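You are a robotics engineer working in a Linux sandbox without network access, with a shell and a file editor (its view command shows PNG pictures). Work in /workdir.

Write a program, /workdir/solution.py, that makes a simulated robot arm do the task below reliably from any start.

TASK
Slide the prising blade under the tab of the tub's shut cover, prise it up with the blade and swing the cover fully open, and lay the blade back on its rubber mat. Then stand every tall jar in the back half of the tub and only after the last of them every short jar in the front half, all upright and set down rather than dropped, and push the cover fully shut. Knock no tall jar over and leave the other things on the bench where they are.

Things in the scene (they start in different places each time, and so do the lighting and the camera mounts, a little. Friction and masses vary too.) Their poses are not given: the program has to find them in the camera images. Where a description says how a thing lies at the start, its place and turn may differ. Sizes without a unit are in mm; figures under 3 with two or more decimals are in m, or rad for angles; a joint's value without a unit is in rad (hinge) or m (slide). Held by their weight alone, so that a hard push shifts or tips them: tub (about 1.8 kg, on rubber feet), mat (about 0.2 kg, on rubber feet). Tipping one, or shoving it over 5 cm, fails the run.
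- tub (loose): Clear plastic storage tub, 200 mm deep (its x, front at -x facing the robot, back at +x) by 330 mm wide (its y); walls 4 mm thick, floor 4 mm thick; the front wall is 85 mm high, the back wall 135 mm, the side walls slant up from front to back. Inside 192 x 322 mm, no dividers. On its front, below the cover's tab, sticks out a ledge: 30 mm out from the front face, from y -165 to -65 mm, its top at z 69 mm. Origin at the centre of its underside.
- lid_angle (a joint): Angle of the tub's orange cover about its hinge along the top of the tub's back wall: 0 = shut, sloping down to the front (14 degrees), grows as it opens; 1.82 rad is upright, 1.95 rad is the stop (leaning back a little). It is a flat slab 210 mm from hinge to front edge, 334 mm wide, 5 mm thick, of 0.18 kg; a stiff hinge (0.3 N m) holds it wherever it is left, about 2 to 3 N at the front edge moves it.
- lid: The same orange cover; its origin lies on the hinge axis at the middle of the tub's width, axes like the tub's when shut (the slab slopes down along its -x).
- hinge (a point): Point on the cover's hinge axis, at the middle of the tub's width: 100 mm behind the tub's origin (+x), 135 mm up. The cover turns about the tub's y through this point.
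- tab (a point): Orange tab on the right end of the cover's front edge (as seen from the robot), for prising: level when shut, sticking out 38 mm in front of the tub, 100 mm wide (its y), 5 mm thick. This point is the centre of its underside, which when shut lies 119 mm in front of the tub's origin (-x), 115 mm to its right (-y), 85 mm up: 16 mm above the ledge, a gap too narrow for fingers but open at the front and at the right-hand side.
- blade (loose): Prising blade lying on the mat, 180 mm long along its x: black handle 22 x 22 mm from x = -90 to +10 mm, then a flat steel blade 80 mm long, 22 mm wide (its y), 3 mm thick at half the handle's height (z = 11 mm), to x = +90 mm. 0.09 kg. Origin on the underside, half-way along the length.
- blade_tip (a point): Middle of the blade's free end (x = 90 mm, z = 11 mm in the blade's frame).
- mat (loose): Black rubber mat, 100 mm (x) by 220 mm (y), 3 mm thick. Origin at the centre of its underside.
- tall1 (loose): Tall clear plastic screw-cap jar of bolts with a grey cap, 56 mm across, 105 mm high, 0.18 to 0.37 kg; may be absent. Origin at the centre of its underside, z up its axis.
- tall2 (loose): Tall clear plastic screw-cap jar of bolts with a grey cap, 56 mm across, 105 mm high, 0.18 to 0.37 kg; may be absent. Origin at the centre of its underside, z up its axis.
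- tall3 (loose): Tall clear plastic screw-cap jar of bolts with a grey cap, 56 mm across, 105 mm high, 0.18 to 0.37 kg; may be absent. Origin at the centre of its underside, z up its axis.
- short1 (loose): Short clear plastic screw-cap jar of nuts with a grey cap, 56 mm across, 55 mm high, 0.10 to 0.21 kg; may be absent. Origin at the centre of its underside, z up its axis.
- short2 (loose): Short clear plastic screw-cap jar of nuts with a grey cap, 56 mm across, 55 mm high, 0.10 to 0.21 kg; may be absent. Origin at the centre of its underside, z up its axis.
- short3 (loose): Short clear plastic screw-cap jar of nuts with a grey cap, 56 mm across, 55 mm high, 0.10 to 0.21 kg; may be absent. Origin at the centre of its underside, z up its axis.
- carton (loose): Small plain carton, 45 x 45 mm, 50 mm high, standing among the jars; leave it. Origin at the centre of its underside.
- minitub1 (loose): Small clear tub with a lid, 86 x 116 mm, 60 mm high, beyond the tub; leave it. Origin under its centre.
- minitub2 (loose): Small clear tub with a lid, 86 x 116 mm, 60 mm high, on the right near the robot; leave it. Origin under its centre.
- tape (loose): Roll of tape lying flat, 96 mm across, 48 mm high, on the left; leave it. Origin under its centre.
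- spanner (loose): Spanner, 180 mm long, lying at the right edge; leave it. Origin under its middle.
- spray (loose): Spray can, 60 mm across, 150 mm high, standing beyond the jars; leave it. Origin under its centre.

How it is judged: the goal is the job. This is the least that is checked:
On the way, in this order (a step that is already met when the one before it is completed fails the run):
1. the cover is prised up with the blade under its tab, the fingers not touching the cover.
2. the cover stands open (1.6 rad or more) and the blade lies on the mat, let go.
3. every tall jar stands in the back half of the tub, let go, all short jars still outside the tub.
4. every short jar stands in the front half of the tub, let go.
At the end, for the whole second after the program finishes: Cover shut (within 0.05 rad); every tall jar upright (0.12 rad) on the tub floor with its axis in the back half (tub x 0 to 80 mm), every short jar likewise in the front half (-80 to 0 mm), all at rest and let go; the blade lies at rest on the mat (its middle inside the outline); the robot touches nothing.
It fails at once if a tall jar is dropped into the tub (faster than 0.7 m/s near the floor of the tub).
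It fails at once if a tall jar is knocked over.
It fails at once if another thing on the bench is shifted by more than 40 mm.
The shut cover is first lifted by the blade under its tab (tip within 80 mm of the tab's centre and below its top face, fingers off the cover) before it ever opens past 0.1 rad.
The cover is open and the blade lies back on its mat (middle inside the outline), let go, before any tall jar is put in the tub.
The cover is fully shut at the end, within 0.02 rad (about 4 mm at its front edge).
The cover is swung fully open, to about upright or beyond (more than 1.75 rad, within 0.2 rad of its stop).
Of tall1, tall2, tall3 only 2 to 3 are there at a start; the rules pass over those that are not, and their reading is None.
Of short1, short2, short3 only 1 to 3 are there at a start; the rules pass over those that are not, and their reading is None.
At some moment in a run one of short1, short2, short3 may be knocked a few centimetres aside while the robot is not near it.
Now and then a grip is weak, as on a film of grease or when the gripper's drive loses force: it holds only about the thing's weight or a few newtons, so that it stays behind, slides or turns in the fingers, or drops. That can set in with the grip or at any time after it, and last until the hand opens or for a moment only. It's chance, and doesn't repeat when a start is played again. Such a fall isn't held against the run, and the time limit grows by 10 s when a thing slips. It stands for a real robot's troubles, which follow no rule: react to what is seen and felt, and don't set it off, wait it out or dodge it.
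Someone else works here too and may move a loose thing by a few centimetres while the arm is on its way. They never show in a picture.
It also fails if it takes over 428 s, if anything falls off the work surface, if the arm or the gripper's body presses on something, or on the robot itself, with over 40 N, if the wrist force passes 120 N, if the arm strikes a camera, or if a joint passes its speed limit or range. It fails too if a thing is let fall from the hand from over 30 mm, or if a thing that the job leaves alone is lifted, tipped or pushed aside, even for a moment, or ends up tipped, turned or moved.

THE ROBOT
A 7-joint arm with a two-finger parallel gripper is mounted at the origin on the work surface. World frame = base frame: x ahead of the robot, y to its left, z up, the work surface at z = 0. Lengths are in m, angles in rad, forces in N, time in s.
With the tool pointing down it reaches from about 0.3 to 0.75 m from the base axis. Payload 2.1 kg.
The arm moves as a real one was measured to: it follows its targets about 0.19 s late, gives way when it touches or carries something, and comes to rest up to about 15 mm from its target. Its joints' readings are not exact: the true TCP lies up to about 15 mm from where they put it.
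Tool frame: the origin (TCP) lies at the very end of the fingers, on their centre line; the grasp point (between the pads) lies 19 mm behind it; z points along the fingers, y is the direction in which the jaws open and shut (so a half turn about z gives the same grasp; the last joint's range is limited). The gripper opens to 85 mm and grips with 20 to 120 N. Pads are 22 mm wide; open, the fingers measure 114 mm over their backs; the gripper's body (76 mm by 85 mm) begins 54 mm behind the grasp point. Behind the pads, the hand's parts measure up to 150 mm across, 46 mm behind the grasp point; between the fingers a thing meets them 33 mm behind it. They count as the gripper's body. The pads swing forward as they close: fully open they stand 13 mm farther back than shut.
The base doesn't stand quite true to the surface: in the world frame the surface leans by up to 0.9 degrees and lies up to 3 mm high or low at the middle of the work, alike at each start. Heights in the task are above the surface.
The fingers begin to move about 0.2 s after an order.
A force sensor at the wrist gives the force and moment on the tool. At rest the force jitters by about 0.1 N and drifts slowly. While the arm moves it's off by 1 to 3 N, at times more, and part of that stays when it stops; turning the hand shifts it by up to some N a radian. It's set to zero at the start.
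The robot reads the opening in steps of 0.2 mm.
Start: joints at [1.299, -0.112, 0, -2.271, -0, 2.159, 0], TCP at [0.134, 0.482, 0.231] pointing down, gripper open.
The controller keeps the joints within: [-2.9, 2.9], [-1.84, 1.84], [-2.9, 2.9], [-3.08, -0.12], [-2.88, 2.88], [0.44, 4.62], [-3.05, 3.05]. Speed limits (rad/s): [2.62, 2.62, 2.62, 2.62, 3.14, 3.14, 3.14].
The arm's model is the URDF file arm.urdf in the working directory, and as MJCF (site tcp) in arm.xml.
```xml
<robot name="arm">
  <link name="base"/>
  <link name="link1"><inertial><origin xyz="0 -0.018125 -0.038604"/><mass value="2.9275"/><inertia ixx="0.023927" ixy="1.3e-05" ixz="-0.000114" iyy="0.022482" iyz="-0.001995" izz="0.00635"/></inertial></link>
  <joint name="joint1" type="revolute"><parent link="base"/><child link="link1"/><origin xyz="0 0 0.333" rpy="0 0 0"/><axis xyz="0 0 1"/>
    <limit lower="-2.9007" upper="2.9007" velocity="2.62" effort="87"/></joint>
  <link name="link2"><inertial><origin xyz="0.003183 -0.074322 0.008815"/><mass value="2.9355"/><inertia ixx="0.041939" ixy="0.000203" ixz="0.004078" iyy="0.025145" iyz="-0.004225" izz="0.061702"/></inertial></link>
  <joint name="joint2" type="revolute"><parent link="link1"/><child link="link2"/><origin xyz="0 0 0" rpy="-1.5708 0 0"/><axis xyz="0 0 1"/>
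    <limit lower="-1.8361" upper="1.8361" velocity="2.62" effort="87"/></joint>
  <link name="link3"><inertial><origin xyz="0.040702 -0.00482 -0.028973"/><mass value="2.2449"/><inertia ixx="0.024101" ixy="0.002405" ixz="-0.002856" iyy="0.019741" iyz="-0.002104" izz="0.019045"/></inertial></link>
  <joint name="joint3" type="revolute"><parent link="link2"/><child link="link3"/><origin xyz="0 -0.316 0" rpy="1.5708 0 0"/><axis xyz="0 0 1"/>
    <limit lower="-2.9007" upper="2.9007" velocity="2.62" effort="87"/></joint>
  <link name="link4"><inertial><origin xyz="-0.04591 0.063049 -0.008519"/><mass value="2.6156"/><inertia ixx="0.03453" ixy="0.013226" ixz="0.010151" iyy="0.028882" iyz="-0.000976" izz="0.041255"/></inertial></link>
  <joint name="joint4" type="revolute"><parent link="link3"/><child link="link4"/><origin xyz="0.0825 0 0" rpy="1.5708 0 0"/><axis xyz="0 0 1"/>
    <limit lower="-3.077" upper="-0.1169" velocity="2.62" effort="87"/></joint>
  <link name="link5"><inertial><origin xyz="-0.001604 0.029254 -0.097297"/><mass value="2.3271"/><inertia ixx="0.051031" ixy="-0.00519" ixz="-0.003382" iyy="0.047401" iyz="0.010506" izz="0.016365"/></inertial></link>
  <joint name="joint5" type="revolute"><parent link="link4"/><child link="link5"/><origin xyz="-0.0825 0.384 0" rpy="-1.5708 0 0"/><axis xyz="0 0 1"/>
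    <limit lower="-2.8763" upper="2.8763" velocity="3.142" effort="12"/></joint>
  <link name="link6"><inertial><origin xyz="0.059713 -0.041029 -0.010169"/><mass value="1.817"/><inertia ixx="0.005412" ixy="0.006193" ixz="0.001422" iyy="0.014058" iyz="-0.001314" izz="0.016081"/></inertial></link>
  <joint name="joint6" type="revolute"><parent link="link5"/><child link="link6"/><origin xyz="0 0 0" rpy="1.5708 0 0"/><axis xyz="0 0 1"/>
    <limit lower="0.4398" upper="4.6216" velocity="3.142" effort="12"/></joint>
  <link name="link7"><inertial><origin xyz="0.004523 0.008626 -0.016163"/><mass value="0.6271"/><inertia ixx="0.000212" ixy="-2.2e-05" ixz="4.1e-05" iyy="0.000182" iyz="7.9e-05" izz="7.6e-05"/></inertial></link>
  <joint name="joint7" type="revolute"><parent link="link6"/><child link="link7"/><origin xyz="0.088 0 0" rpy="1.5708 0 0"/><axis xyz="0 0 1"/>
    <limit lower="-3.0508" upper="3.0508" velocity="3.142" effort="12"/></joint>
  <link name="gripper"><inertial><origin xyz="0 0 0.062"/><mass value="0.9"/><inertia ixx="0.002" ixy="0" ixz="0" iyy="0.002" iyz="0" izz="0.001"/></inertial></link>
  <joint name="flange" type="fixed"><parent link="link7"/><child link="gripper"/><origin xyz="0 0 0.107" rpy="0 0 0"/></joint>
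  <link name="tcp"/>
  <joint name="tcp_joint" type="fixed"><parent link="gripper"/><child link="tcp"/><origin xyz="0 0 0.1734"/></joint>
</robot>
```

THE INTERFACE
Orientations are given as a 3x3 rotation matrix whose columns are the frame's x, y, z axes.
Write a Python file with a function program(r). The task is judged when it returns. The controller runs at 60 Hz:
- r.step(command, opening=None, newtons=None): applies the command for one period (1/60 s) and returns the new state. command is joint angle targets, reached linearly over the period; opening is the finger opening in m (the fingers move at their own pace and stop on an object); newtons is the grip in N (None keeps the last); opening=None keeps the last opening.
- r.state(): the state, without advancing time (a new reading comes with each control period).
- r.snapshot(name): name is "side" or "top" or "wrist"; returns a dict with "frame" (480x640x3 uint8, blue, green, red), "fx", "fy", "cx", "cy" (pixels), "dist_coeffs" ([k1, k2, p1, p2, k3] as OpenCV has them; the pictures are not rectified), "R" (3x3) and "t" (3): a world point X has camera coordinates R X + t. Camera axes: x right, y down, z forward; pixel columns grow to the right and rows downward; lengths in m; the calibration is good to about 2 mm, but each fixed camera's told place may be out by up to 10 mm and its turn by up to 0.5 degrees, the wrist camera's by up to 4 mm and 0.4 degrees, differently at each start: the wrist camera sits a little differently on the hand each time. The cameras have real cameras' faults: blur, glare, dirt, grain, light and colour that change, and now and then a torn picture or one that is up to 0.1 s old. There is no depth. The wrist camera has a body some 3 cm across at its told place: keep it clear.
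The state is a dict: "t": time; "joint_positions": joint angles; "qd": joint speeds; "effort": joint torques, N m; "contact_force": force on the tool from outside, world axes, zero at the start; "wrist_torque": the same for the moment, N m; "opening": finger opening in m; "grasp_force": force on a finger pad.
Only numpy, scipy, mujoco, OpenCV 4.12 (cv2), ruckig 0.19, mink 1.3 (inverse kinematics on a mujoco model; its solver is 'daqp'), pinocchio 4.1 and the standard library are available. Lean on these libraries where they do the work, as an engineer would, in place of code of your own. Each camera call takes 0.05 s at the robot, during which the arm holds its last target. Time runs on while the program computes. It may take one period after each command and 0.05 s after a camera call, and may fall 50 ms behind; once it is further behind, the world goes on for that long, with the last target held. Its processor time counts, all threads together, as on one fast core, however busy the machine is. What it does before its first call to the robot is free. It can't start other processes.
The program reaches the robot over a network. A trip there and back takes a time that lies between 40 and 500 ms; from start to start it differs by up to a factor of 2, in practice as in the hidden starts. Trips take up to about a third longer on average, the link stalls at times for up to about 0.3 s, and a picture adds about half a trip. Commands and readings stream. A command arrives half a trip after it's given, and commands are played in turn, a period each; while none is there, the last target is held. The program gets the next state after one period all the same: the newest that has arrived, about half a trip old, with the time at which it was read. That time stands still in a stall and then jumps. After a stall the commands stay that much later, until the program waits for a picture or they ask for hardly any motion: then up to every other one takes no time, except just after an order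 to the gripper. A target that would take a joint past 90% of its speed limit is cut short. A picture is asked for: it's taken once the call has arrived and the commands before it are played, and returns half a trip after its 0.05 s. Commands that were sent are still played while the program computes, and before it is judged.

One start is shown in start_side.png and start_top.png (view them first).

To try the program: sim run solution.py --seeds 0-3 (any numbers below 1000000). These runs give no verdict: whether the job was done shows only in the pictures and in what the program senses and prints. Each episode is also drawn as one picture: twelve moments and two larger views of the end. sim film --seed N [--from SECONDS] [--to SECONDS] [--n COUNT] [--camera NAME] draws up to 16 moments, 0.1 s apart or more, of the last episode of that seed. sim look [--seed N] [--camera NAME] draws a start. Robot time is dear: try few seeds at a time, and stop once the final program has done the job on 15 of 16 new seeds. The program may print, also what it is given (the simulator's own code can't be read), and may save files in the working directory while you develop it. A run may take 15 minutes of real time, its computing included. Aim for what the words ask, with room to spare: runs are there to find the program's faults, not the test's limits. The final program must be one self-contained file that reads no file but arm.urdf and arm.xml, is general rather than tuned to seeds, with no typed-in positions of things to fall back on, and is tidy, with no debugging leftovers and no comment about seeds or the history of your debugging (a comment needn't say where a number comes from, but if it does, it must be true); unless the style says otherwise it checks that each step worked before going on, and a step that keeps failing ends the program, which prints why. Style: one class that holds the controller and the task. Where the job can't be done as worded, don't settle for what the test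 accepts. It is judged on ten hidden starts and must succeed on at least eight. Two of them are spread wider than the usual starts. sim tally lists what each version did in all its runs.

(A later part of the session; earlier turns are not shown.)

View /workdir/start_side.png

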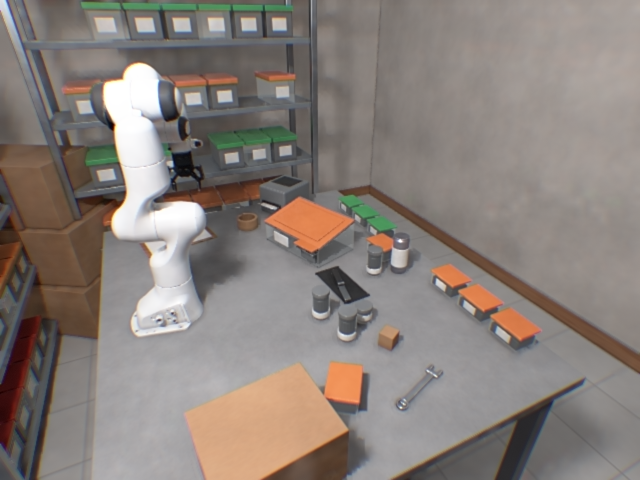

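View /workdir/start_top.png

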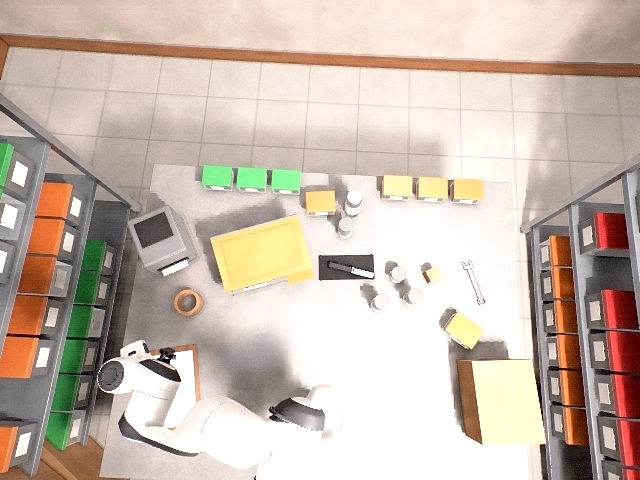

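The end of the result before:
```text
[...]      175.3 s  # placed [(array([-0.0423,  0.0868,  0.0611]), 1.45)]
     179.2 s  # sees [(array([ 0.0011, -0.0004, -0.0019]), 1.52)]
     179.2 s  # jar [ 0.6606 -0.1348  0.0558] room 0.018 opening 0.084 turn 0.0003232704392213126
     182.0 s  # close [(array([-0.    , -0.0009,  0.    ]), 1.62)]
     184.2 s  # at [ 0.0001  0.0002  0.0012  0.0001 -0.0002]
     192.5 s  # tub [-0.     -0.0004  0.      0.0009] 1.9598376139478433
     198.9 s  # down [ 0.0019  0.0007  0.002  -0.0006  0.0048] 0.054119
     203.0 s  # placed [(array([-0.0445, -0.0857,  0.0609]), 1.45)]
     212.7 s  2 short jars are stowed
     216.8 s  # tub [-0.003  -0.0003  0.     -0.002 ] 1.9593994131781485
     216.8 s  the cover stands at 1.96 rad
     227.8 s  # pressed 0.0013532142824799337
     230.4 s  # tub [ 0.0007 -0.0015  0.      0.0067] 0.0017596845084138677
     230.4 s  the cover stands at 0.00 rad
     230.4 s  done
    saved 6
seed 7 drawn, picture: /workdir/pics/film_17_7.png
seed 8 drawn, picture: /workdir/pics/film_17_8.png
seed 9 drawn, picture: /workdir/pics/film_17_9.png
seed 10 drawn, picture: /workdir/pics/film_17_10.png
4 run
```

```bash
cd /workdir; python dev/grips.py 5 6 7 8; python dev/pics.py 6 88 135; python - <<'E'
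import cv2,numpy as np
cv2.imwrite('pics/m2.png',np.vstack([np.hstack([cv2.imread(f'pics/film_17_{s}.png')[675:,600:] for s in p]) for p in ((7,8),(9,10))]))
E
```

View /workdir/pics/m.png

View /workdir/pics/m2.png

```text
5 4 grips
6 5 grips
7 6 grips
8 grip 34.9 - 38.2 w 0.02 weak after 0.3 [40, 6, 6, 6, 6, 6, 6, 6, 6, 6, 2, 4, 6, 6, 5, 6] then w 0.044
8 7 grips
```

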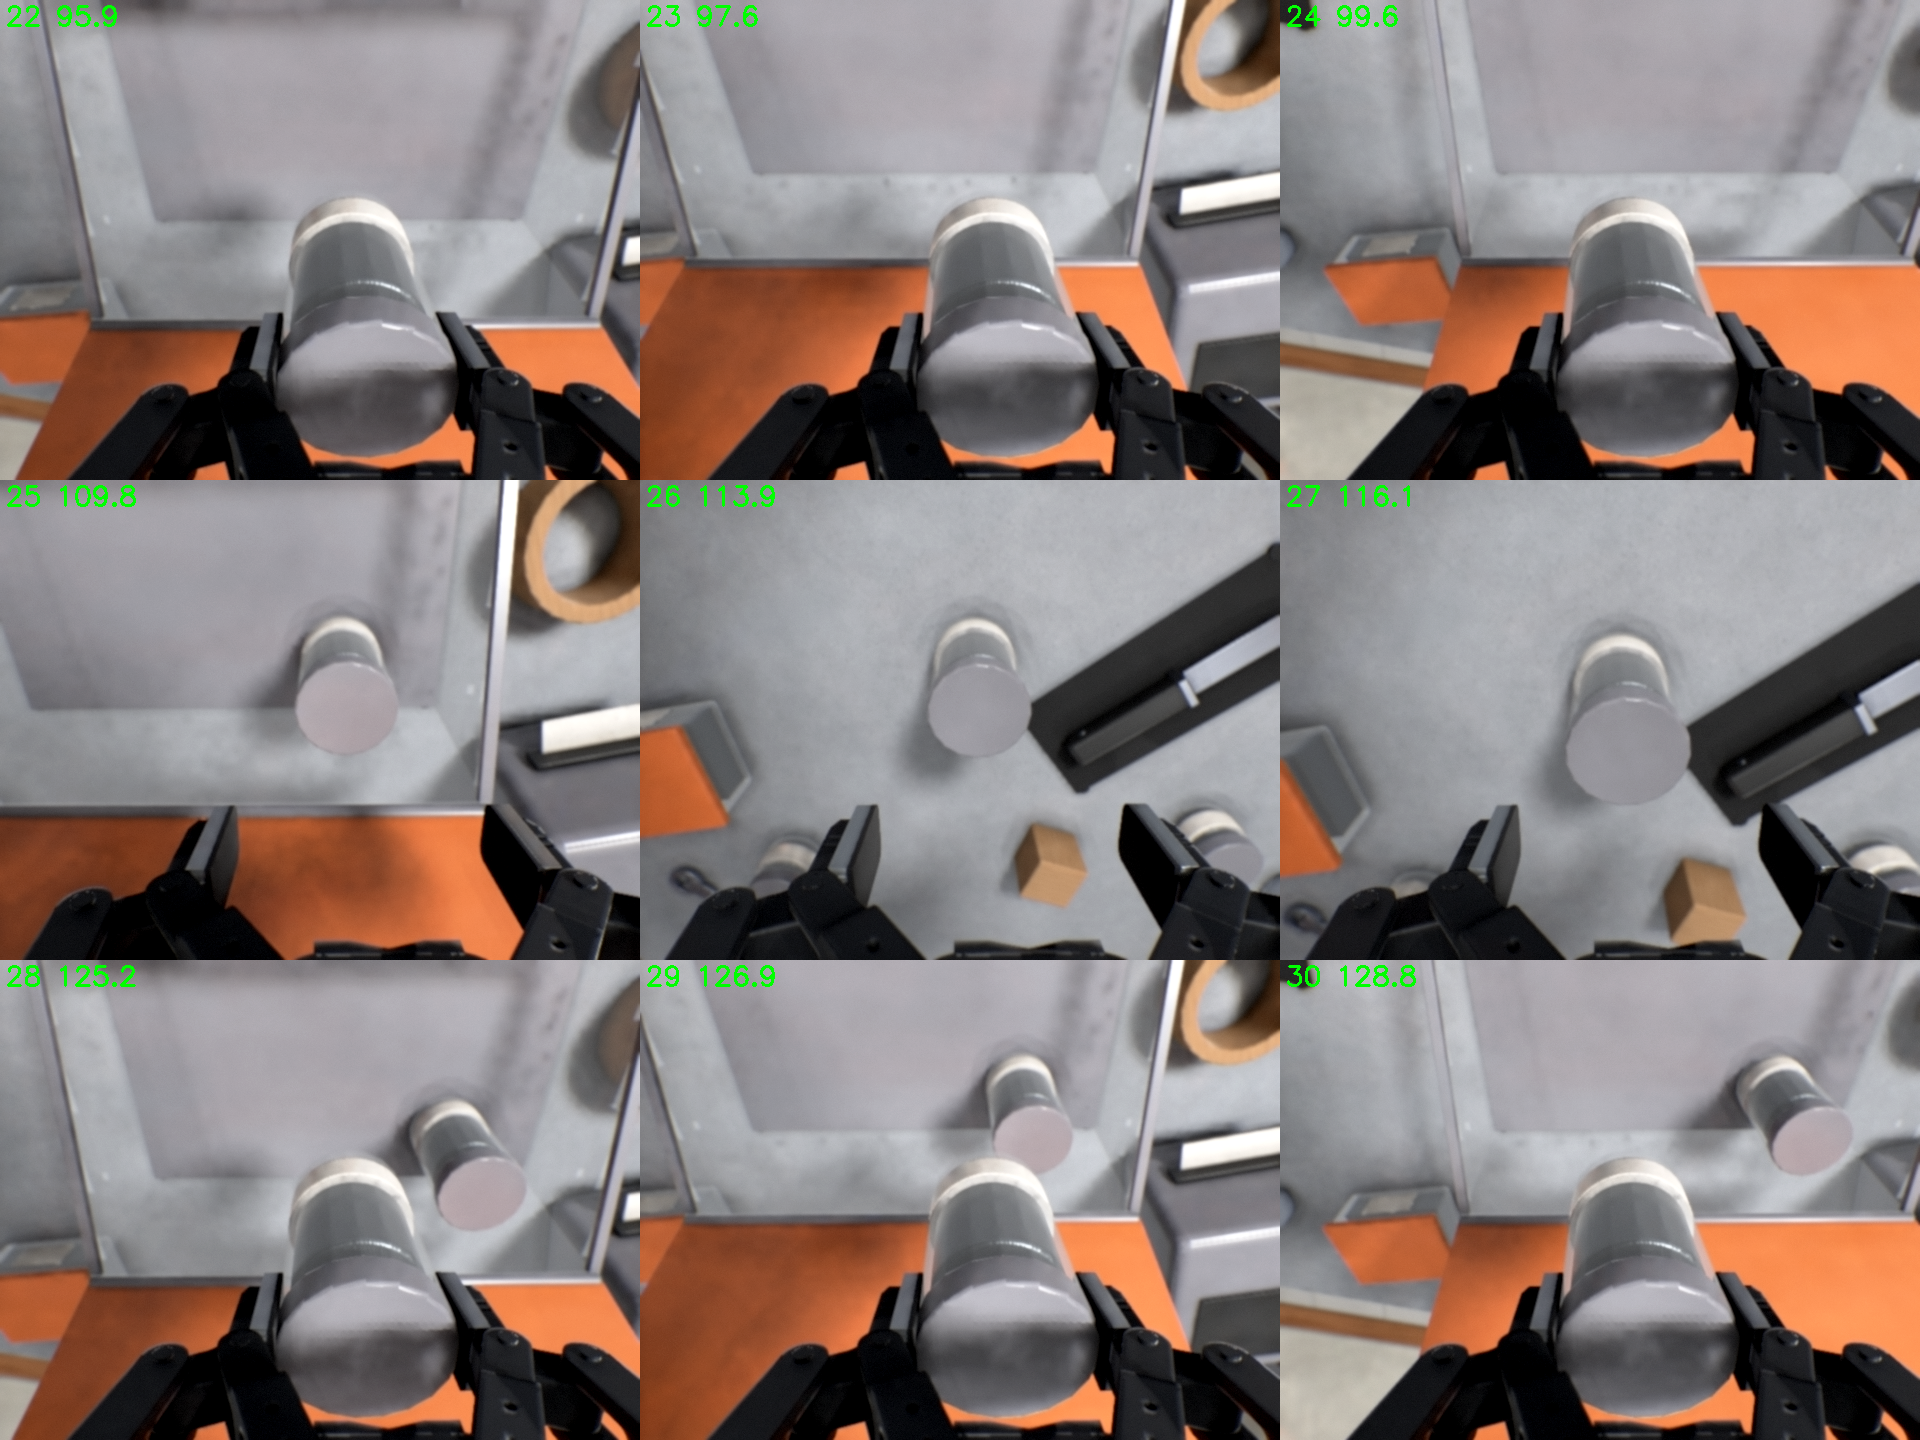

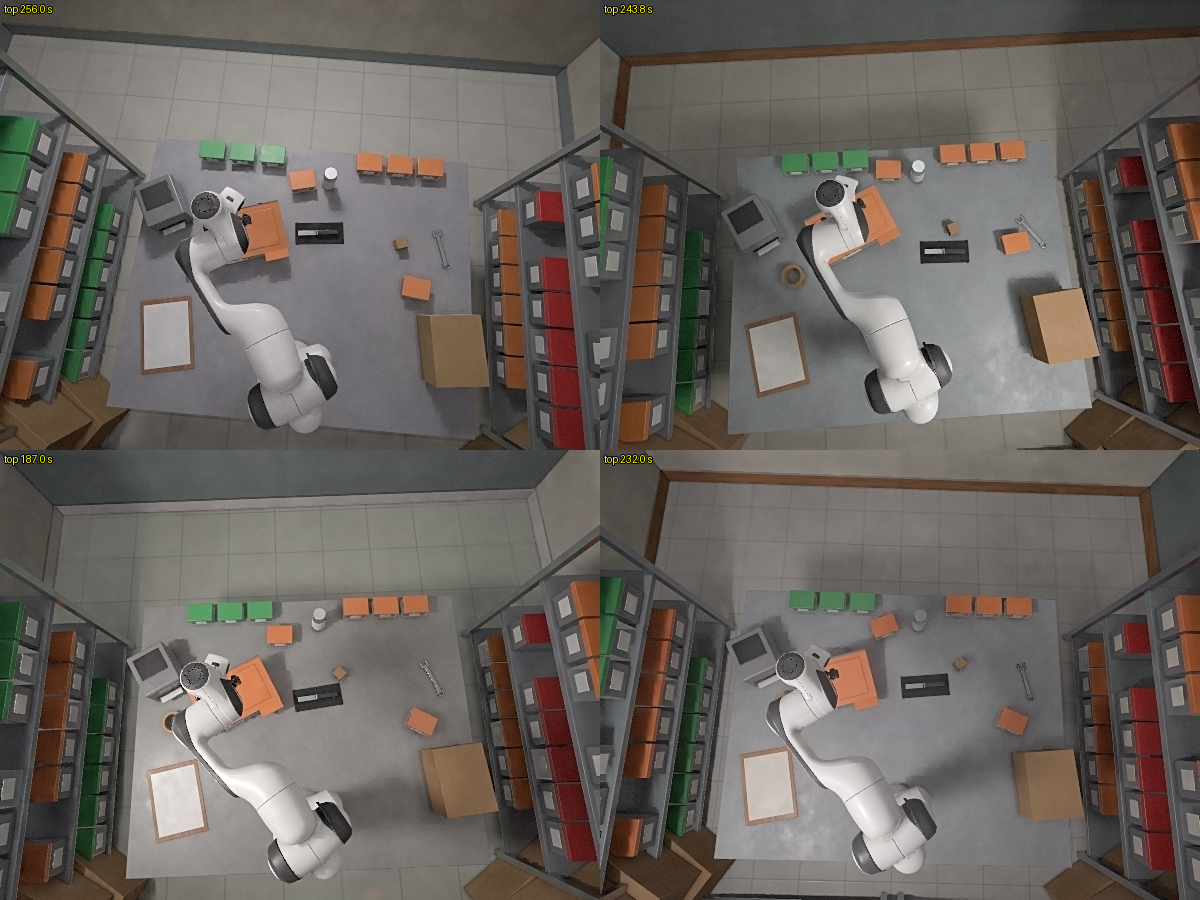

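```bash
cd /workdir; python - <<'E'
s=open('solution.py').read()
def rep(a,b):
    global s
    assert s.count(a)==1,(a,s.count(a))
    s=s.replace(a,b)
def between(a,b,new):
    global s
    i=s.index(a); j=s.index(b,i); s=s[:i]+new+s[j:]
rep('''        if self.weight and self.grip_is_weak() and self.newtons > LEAST_GRIP:
            self.newtons = MOST_GRIP
''','')
rep('LEAST_GRIP, MOST_GRIP = 20, 120\n','LIGHT_GRIP, FIRM_GRIP = 20, 100\n')
rep('self.newtons = LEAST_GRIP','self.newtons = LIGHT_GRIP');rep('self.grip(0, 100)','self.grip(0, FIRM_GRIP)');rep('self.grip(0, 80)','self.grip(0, FIRM_GRIP)')
rep('< 0.5 * self.newtons','< 0.8 * self.newtons')
rep('(-0.100, 0, 0, 0.040, 0.115)]','(-0.100, 0, 0, 0.040, 0.115),\n             (-0.055, 0.055, 0, 0.055, 0.170)]')
rep('''        yaw = np.arctan2(axes[0, 1], -axes[1, 1])
        return hand_pose(point, yaw, np.arcsin(axes[2, 0]))''','''        rough_yaw = bearing(point) - self.data.qpos[6]
        return np.r_[point, rough_yaw + wrap(np.arctan2(axes[0, 1], -axes[1, 1]) - rough_yaw), np.arcsin(axes[2, 0])]''')
rep('''        slope = 0.15 * np.abs(profile[:, 2:] - profile[:, :-2])
''','''        slope = 0.15 * np.abs(profile[:, 2:] - profile[:, :-2])
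        seen &= profile.min(1) < 0.6
''')
between('''    fit, support = fit_outline([view], lambda p, _: cover_outline(p[:4]''','\n\n# ---------------------------------------------------------------- controller','''    fits = []
    for guess in (params, np.r_[tub, params[4]]):
        fit, support = fit_outline([view], lambda p, _: cover_outline(p[:4], p[4], view), guess,
                                   (0.01, 0.01, 0.0005, 0.03, 0.005 if angle_known else 0.05), (12, 8, 4, 3), True, 0.08)
        on_edge = find_edges(view, cover_outline(fit[:4], fit[4], view), 4, True).keep
        if support > 0.55 and min(on_edge[COVER_ACROSS].sum(), on_edge[~COVER_ACROSS].sum()) >= 5:
            fits.append((support * on_edge.sum(), np.r_[fit[:2], 0, fit[3]], max(fit[4], 0)))
    return max(fits, key=lambda fit: fit[0])[1:] if fits else None
''')
rep('PRISE_POINT = np.array([-0.114, -0.125, 0.077])','PRISE_POINT = np.array([-0.112, -0.120, 0.077])')
rep('''for y in (0.086, -0.086, 0.0)], SHORT: [(-0.046, y) for y in (0.086, -0.086, 0.0)]}''','''for y in (0.0, 0.086, -0.086)], SHORT: [(-0.047, y) for y in (0.0, 0.086, -0.086)]}''')
rep('''            if not self.reachable(pose):
                pose = hand_pose(placed(known, (0.0, 0, 0.19)), bearing(known))
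''','')
rep('''        self.move((at_height(grasp, 0.13), 0.2))
        self.settle(0.003)
        if self.move((at_height(grasp, 0.04), MEDIUM), (grasp, SLOW), stop''','''        self.move((at_height(grasp, 0.13), 0.2), (at_height(grasp, 0.07), MEDIUM), stop=self.feeler(UP, 6))
        close = find_blade([self.look()], self.blade, 0.04, MAT_TOP)
        self.say(f"# close {None if close is None else local(self.blade, close[:3])}")
        if close is not None and np.linalg.norm(close[:2] - self.blade[:2]) > 0.011:
            return False
        if self.move((at_height(grasp, 0.04), 0.09), (grasp, SLOW), stop''')
between('    def prise(self)','    def lay_blade','''    def blade_pose(self, tip_point, slant):
        """The hand pose that puts the blade's tip at a point of the tub's frame, slanting in from the right."""
        yaw = self.tub[3] + slant + np.pi
        return hand_pose(placed(self.tub, tip_point) - hand_axes(yaw, 0) @ self.tip, yaw)

    def tip_in_tub(self):
        point, axes = self.tool()
        return local(self.tub, point + axes @ self.tip)

    def best_slant(self, under):
        """The angle to come in at that is within reach and leaves the hand most room."""
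        def merit(slant):
            poses = [self.blade_pose(p, slant) for p in (under - RUN_UP, under, swung(PRISE_POINT, COVER_STOP))]
            if not all(map(self.reachable, poses)):
                return -1
            return min(hand_clearance(p, BLADE_WIDTH, self.obstacles(p)) for p in poses[:2]) - 0.01 * abs(slant - 0.6)

        return max(np.arange(0.3, 1.3, 0.1), key=merit)

    def feel_tab(self, slant):
        """Touches the top of the shut cover's tab with the tip, to learn how high the tip really is."""
        on_tab = PRISE_POINT + (-0.008, 0, 0.0145)
        self.move((self.blade_pose(on_tab + 0.03 * UP, slant), MEDIUM), (self.blade_pose(on_tab + 0.012 * UP, slant), SLOW))
        self.settle(0.002)
        touched = self.move((self.blade_pose(on_tab - 0.012 * UP, slant), CREEP), stop=self.feeler(UP, 2.0), learn=False)
        error = self.tip_in_tub()[2] - on_tab[2]
        self.say(f"# touch {touched} {error}")
        self.move((self.blade_pose(on_tab + 0.016 * UP, slant), SLOW), (self.blade_pose(PRISE_POINT - RUN_UP + 0.03 * UP, slant), 0.08))
        if not touched or abs(error) > 0.010:
            return False
        self.tip = self.tip + (0, 0, error)
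        return True

    def slide_under(self, under, slant):
        """Slides the tip under the tab. With the cover shut it goes on until it feels the tub's front wall."""
        shut = self.cover_angle < 0.04
        self.move((self.blade_pose(under - RUN_UP + 0.07 * UP, slant), FAST))
        if shut and not self.feel_tab(slant):
            return False
        if self.move((self.blade_pose(under - RUN_UP, slant), SLOW), stop=self.feeler(UP, 3.0)):
            return False
        self.settle()
        legs = [(self.blade_pose(under, slant), 0.035)] + [(self.blade_pose(under + (0.016, 0, 0), slant), CREEP)] * shut
        stopped = self.move(*legs, stop=self.feeler(-rot_z(self.tub[3])[:, 0], 2.5))
        beyond_wall = self.tip_in_tub()[0] + 0.011 * np.sin(slant) + 0.100
        self.say(f"# inserted {stopped} {self.tip_in_tub()} {beyond_wall}")
        if shut and stopped and abs(beyond_wall) < 0.007:
            self.tub[:3] += beyond_wall * rot_z(self.tub[3])[:, 0]
            return True
        if not shut and not stopped:
            return True
        self.move((self.blade_pose(under - 1.5 * RUN_UP, slant), SLOW))
        return False

    def swing_cover(self, start, slant):
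        """Lifts the tip round the hinge, taking the cover to its stop, unless the blade slips."""
        arc = [swung(PRISE_POINT + (np.interp(a, (0.15, 0.5), (0, 0.008)), 0, 0), a) for a in np.linspace(start, COVER_STOP + 0.03, 28)]
        for part, speed in ((arc[:5], SLOW), (arc[5:16], 0.10), (arc[16:], 0.09)):
            pushed = self.move(*[(self.blade_pose(p, slant), speed) for p in part], stop=self.overload(7), learn=False)
            if not self.blade_is_firm(self.look(BLADE_SHADE)) or pushed:
                break
        self.say(f"# swung {self.tip_in_tub()} {arc[-1]}")
        self.move((self.pose_at(self.goal) - np.r_[0.07 * rot_z(self.tub[3])[:, 0], 0, 0], MEDIUM))

    def prise(self):
        """Opens the cover with the held blade; tells whether the cover may have moved."""
        if not self.blade_is_firm(self.look(BLADE_SHADE)):
            return False
        start = max(self.cover_angle - 0.12, 0)
        under = swung(PRISE_POINT, start)
        for x, y in ((-0.205, 0.0), (-0.225, -0.04), (-0.195, 0.03)):
            self.tip = (BLADE_TIP - BLADE_GRIP) * (-1, 1, -1)
            self.rise(0.18)
            self.move((self.blade_pose((x, y, max(0.26, under[2] + 0.06)), 1.5), FAST))
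            view = self.look(BLADE_SHADE)
            if not self.blade_is_firm(view):
                return False
            if self.measure_tub(view) or self.cover_angle > 0.3:
                slant = self.best_slant(under)
                if self.slide_under(under, slant):
                    self.swing_cover(start, slant)
                    break
                self.say("the blade did not go under the tab")
        return True

''')
rep('GRIP_DEPTH =','RUN_UP = np.array([0.050, 0.0, 0.0])\nGRIP_DEPTH =')
rep('self.tub = self.mat = self.blade = None','self.tub = self.mat = self.blade = self.tip = None')
between('    def carry_jar','    def stow(self','''    def carry_jar(self, grasp):
        """Brings the held jar over the tub."""
        lift = grasp[2] + 0.140
        legs = [(at_height(grasp, lift + 0.005), 0.2)]
        if not self.in_tub(grasp):
            legs += [(self.over_tub((-0.04, -0.26, lift), grasp[4]), FAST), (self.over_tub((-0.04, -0.1, 0.22), 0.2), FAST)]
        self.move(*legs, (self.over_tub(*TUB_VIEWS[0]), 0.2))

    def view_tub(self, views, shade=None):
        """Measures the open tub from the first of some viewpoints that shows it well; returns that view."""
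        for point, tilt in views:
            pose = self.over_tub(point, tilt)
            if np.abs(pose - self.pose_at(self.goal)).max() > 0.005:
                self.move((pose, 0.2))
            view = self.look(shade)
            if self.measure_tub(view):
                return view
        raise RuntimeError("the tub cannot be made out")

    def set_down_jar(self, height, grasp):
        """Stands the held jar in a free place of its half; returns that place, or None if the jar is lost."""
        def room(slot):
            return min([np.linalg.norm(cap.centre[:2] - slot) for cap in self.stowed] + [0.07])

        (x, y), tilt, last_short_by = max(SLOTS[height], key=room), grasp[4], 0.0
        for _ in range(TRIES):
            self.view_tub(TUB_VIEWS, JAR_SHADE)
            if not self.holds(JAR_WIDTH):
                return None
            release = self.over_tub(self.grasp_point(np.array([x, y, TUB_FLOOR + height]), height, 0), tilt)
            self.move((release + (0, 0, 0.14, 0, 0), 0.2))
            self.settle(0.002)
            lifted, jammed = self.feeler(UP, 4.0), self.overload(8.0)
            if not self.move((release + (0, 0, 0.045, 0, 0), 0.11), (release + (0, 0, 0.010, 0, 0), SLOW), stop=lambda: lifted() or jammed()):
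                self.move((release - (0, 0, 0.015, 0, 0), CREEP), stop=lifted, learn=False)
            short_by = self.tool()[0][2] - release[2]
            self.say(f"# down {self.pose_at() - release} {self.state['opening']}")
            # Stopped early twice at one height with the tub measured in between, the jar hangs low in the fingers.
            hangs_low = short_by < GRIP_DEPTH[height] + 0.004 and (abs(short_by - last_short_by) < 0.004 or self.grip_is_weak())
            if short_by < 0.010 or hangs_low or not self.holds(JAR_WIDTH):
                self.weight = 0
                self.grip(0.066)
                here = self.pose_at(self.goal)
                self.move((here + (0, 0, 0.04, 0, 0), 0.07), (at_height(here, max(HOVER, here[2] + 0.05)), 0.2))
                return np.array([x, y])
            self.say("the jar met something on its way down")
            last_short_by = short_by
            self.move((release + (0, 0, 0.16, 0, 0), MEDIUM))
        raise RuntimeError("a jar cannot be set down in the tub")

    def check_stowed(self, height, slot):
        """Looks for the jar just set down. If it stands off its place, it is noted to be taken again."""
        self.opening = OPEN
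        spot = placed(self.tub, (*slot, 0))
        for x, z in ((0.0, 0.26), (0.015, 0.29)):
            view = self.view_tub([((x, y, z), 0.22) for y in (slot[1] / 2, 0.06, -0.06)])
            caps = find_caps([view], make_grid(spot, 0.06, 0.0015), (height,), TUB_FLOOR, least_merit=0.75)
            caps = [cap for cap in caps if np.linalg.norm((cap.centre - spot)[:2]) < 0.025]
            self.say(f"# placed {[(local(self.tub, c.centre), round(float(c.merit), 2)) for c in caps]}")
            if caps:
                jar, centre = caps[0], local(self.tub, caps[0].centre)
                if np.all(np.abs(centre[:2] - slot) < (0.014, 0.009)):
                    jar.centre = centre
                    self.stowed.append(jar)
                else:
                    self.say("the jar stands off its place")
                    self.caps.append(jar)
                return True
        return False

    def find_lost_jar(self, height):
        """Looks in the tub and over the bench for a jar that has slipped from the fingers."""
        known = len(self.jars(height))
        self.weight, self.opening = 0, OPEN
        self.rise(0.24)
        views = [self.view_tub([((x, y, 0.30), 0.22), ((x + 0.03, -y, 0.30), 0.25)]) for x, y in ((0.0, 0.05), (-0.03, -0.05))]
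        self.note_caps(find_caps(views, make_grid(self.tub, 0.25, 0.002), (height,), TUB_FLOOR / 2))
        if len(self.jars(height)) <= known:
            self.leave_tub()
            self.sweep()
        if len(self.jars(height)) <= known:
            raise RuntimeError("a jar has slipped from the fingers and is nowhere to be seen standing")

    def stow_jar(self, jar):
        grasp = self.pick_jar(jar)
        if grasp is None:
            return
        self.carry_jar(grasp)
        slot = self.set_down_jar(jar.height, grasp)
        if slot is None or not self.check_stowed(jar.height, slot):
            self.say("the jar was lost")
            self.find_lost_jar(jar.height)

    def in_tub(self, point):
        return np.all(np.abs(local(self.tub, point[:3])[:2]) < (0.10, 0.165))

    def leave_tub(self):
        if self.in_tub(self.tool()[0]):
            self.move((self.over_tub((-0.04, -0.2, 0.24)), FAST))

''')
between('    def stow(self','    # ------------------------------------------------------------ shutting','''    def stow(self, height):
        """Stows all jars of one height, the easiest to reach first."""
        def count():
            return sum(cap.height == height for cap in self.stowed)

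        failures, swept = 0, False
        while count() < len(SLOTS[height]):
            jars = self.jars(height)
            if not jars and swept:
                break
            if not jars:
                self.leave_tub()
                self.sweep()
                swept = True
                continue
            jar, before = max(jars, key=lambda jar: self.in_tub(jar.centre) + self.best_grasp(jar)[2]), count()
            if not self.in_tub(jar.centre):
                self.leave_tub()
            self.stow_jar(jar)
            self.rise(HOVER)
            if count() == before:
                failures, swept = failures + 1, False
            if failures > TRIES + 2:
                raise RuntimeError("stowing a jar keeps failing")
        self.say(f"{count()} {'tall' if height == TALL else 'short'} jars are stowed")

''')
rep('''            pads = jar.centre + (0, 0, PAD_CENTRE - GRIP_DEPTH[jar.height])
            pose = hand_pose(pads + PAD_CENTRE * hand_axes(yaw, tilt)[:, 2], yaw, tilt)
''','''            pose = hand_pose(self.grasp_point(jar.centre, jar.height, yaw), yaw, GRIP_TILT[jar.height])
''')
rep('''        tilt = GRIP_TILT[jar.height]
        for turn''','''        for turn''')
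rep('''    def best_grasp(self''','''    @staticmethod
    def grasp_point(cap_centre, height, yaw):
        """Where the TCP is when the pads are on a jar's axis."""
        return cap_centre + (PAD_CENTRE - GRIP_DEPTH[height]) * UP + PAD_CENTRE * hand_axes(yaw, GRIP_TILT[height])[:, 2]

    def best_grasp(self''')
rep('''        return None, None, -1.0
''','''        raise RuntimeError("a jar stands out of reach")
''')
rep(' or self.best_grasp(jar)[0] is None:',':')
rep('HOVER = 0.185\n','HOVER = 0.185\nTUB_VIEWS = [((0.025, 0.0, 0.255), 0.36), ((0.02, 0.05, 0.28), 0.38), ((0.02, -0.05, 0.28), 0.38)]\n')
rep('np.hypot(*cap.centre[:2]) < 0.79','np.hypot(*cap.centre[:2]) < 0.775')
open('solution.py','w').write(s)
E
cat > dev/t8.py <<'E'
from off import *
for k in (5,6,7,8):
  T,V,P=replay(k); T.say=print; T.cover_angle=1.96
  for i,(v,p) in enumerate(zip(V,P)):
    if abs(p['state']['opening']-.054)<.002:
        cv2.fillPoly(v.valid,[np.array(JAR_SHADE,np.int32)],0); t=time.process_time(); r=T.measure_tub(v)
        if not r: print(k,i,'FAIL')
  print(time.process_time()-t)
E
python dev/t8.py
cat > dev/reach.py <<'E'
from off import *
import itertools
log,pics=pickle.load(open('data/r5.pkl','rb'))
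T=TubTask(Fake(pics)); T.tip=(BLADE_TIP-BLADE_GRIP)*(-1,1,-1)
def ok(p):
    q=np.array([bearing(p),0.2,0,-2.0,0,2.2,np.clip(bearing(p)-p[3],-2.8,2.8)]); return T.solve(p,q,40) is not None
for r,az,dy in itertools.product((.46,.5,.62,.68,.72),(.15,.65),(-.3,.3)):
    T.tub=np.array([r*np.cos(az),r*np.sin(az),0,az+dy]); T.cover_angle=0; bad=[]
    s=T.best_slant(PRISE_POINT)
    P={'look':T.blade_pose((-.225,-.04,.26),1.5),'before':T.blade_pose(PRISE_POINT-1.5*RUN_UP,s),'end':T.blade_pose(swung(PRISE_POINT,2),s),'insp':T.over_tub((0,.04,.44),.25),'insp0':T.over_tub((-.03,.04,.42),.08),
       'view':T.over_tub(*TUB_VIEWS[1]),'tall+':T.over_tub((.05,.086,.23),.15),'tall-':T.over_tub((.05,-.086,.07),.15),'short':T.over_tub((-.047,.086,.03)),'way':T.over_tub((-.04,-.26,.17)),'lv':T.over_tub((-.04,-.2,.42))}
    tl=[t for t in(.2,.3,.4,.5,.6) if T.reachable(T.over_tub((.167,0,.39),t))]
    print(r,az,dy,round(s,1),[k for k,p in P.items() if not ok(p)],tl[:1])
for r in(.7,.72,.74,.76,.78): print(r,[[T.reachable(np.array([r,0,z,y,t])) for z in(.025,.22)] for t in(0,.15) for y in(0,1.5)])
E
python dev/reach.py
```

```text
# tub [ 0.0025  0.0017  0.     -0.0056] 1.9593364624697418
the tub has been moved
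# tub [-0.0059 -0.021   0.     -0.0005] 1.9586109246073573
# tub [ 0.0009 -0.0004  0.      0.0001] 1.9594304527890873
0.10402360899999952
6 22 FAIL
# tub [ 0.0027  0.0018  0.     -0.0055] 1.9599611976590072
# tub [-0.0004 -0.0003  0.     -0.0041] 1.9595817249445004
6 28 FAIL
# tub [0.0002 0.0002 0.     0.0037] 1.9599481923948163
# tub [-0.     -0.0008  0.     -0.0022] 1.9596422876046387
6 38 FAIL
# tub [0.     0.0007 0.     0.0023] 1.9599643799543227
6 43 FAIL
# tub [ 0.     -0.0004  0.      0.0009] 1.959948737325394
0.0959890209999994
7 23 FAIL
# tub [ 0.001   0.001   0.     -0.0013] 1.9601037016122687
7 28 FAIL
the tub has been moved
# tub [0.0092 0.0126 0.     0.    ] 1.9588351290085435
7 33 FAIL
7 37 FAIL
# tub [-0.0001  0.0003  0.      0.0001] 1.9598361018342403
7 42 FAIL
# tub [ 0.0001 -0.      0.      0.0005] 1.9599547924816776
0.09836372300000207
# tub [0.0022 0.0002 0.     0.0017] 1.9594035249136559
# tub [ 0.0004  0.0009  0.     -0.004 ] 1.9598400460270406
# tub [-0.0003 -0.0009  0.      0.0032] 1.9593778142024527
# tub [-0.      0.0003  0.     -0.0009] 1.959622378016639
# tub [ 0.0001 -0.0008  0.      0.0023] 1.959375695556133
# tub [-0.0001  0.0002  0.     -0.001 ] 1.9593762542763997
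# tub [ 0.0001  0.0006  0.     -0.0009] 1.9595272943178346
# tub [-0.0006 -0.0006  0.      0.0015] 1.9595164791982231
0.0678365480000025
0.46 0.15 -0.3 0.3 ['before'] [0.2]
0.46 0.15 0.3 0.6 [] [0.2]
0.46 0.65 -0.3 0.3 ['before'] [0.2]
0.46 0.65 0.3 0.6 [] [0.2]
0.5 0.15 -0.3 0.3 ['before'] [0.2]
0.5 0.15 0.3 0.6 [] [0.2]
0.5 0.65 -0.3 0.3 ['before'] [0.2]
0.5 0.65 0.3 0.6 [] [0.2]
0.62 0.15 -0.3 0.6 ['before'] [0.2]
0.62 0.15 0.3 0.6 [] [0.2]
0.62 0.65 -0.3 0.6 ['before'] [0.2]
0.62 0.65 0.3 0.6 [] [0.2]
0.68 0.15 -0.3 0.6 [] [0.4]
0.68 0.15 0.3 0.3 ['end', 'lv'] [0.4]
0.68 0.65 -0.3 0.6 [] [0.4]
0.68 0.65 0.3 0.3 ['end', 'lv'] [0.4]
0.72 0.15 -0.3 0.6 [] [0.6]
0.72 0.15 0.3 0.3 ['end', 'way', 'lv'] [0.6]
0.72 0.65 -0.3 0.6 [] [0.6]
0.72 0.65 0.3 0.3 ['end', 'way', 'lv'] [0.6]
0.7 [[np.True_, np.True_], [np.True_, np.True_], [np.True_, np.True_], [np.True_, np.True_]]
0.72 [[np.True_, np.True_], [np.True_, np.True_], [np.True_, np.True_], [np.True_, np.True_]]
0.74 [[np.True_, np.True_], [np.True_, np.True_], [np.True_, np.True_], [np.True_, np.True_]]
0.76 [[np.True_, np.True_], [np.True_, np.True_], [np.True_, np.True_], [np.True_, np.True_]]
0.78 [[np.True_, np.True_], [np.True_, np.True_], [np.True_, np.True_], [np.True_, np.True_]]
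```

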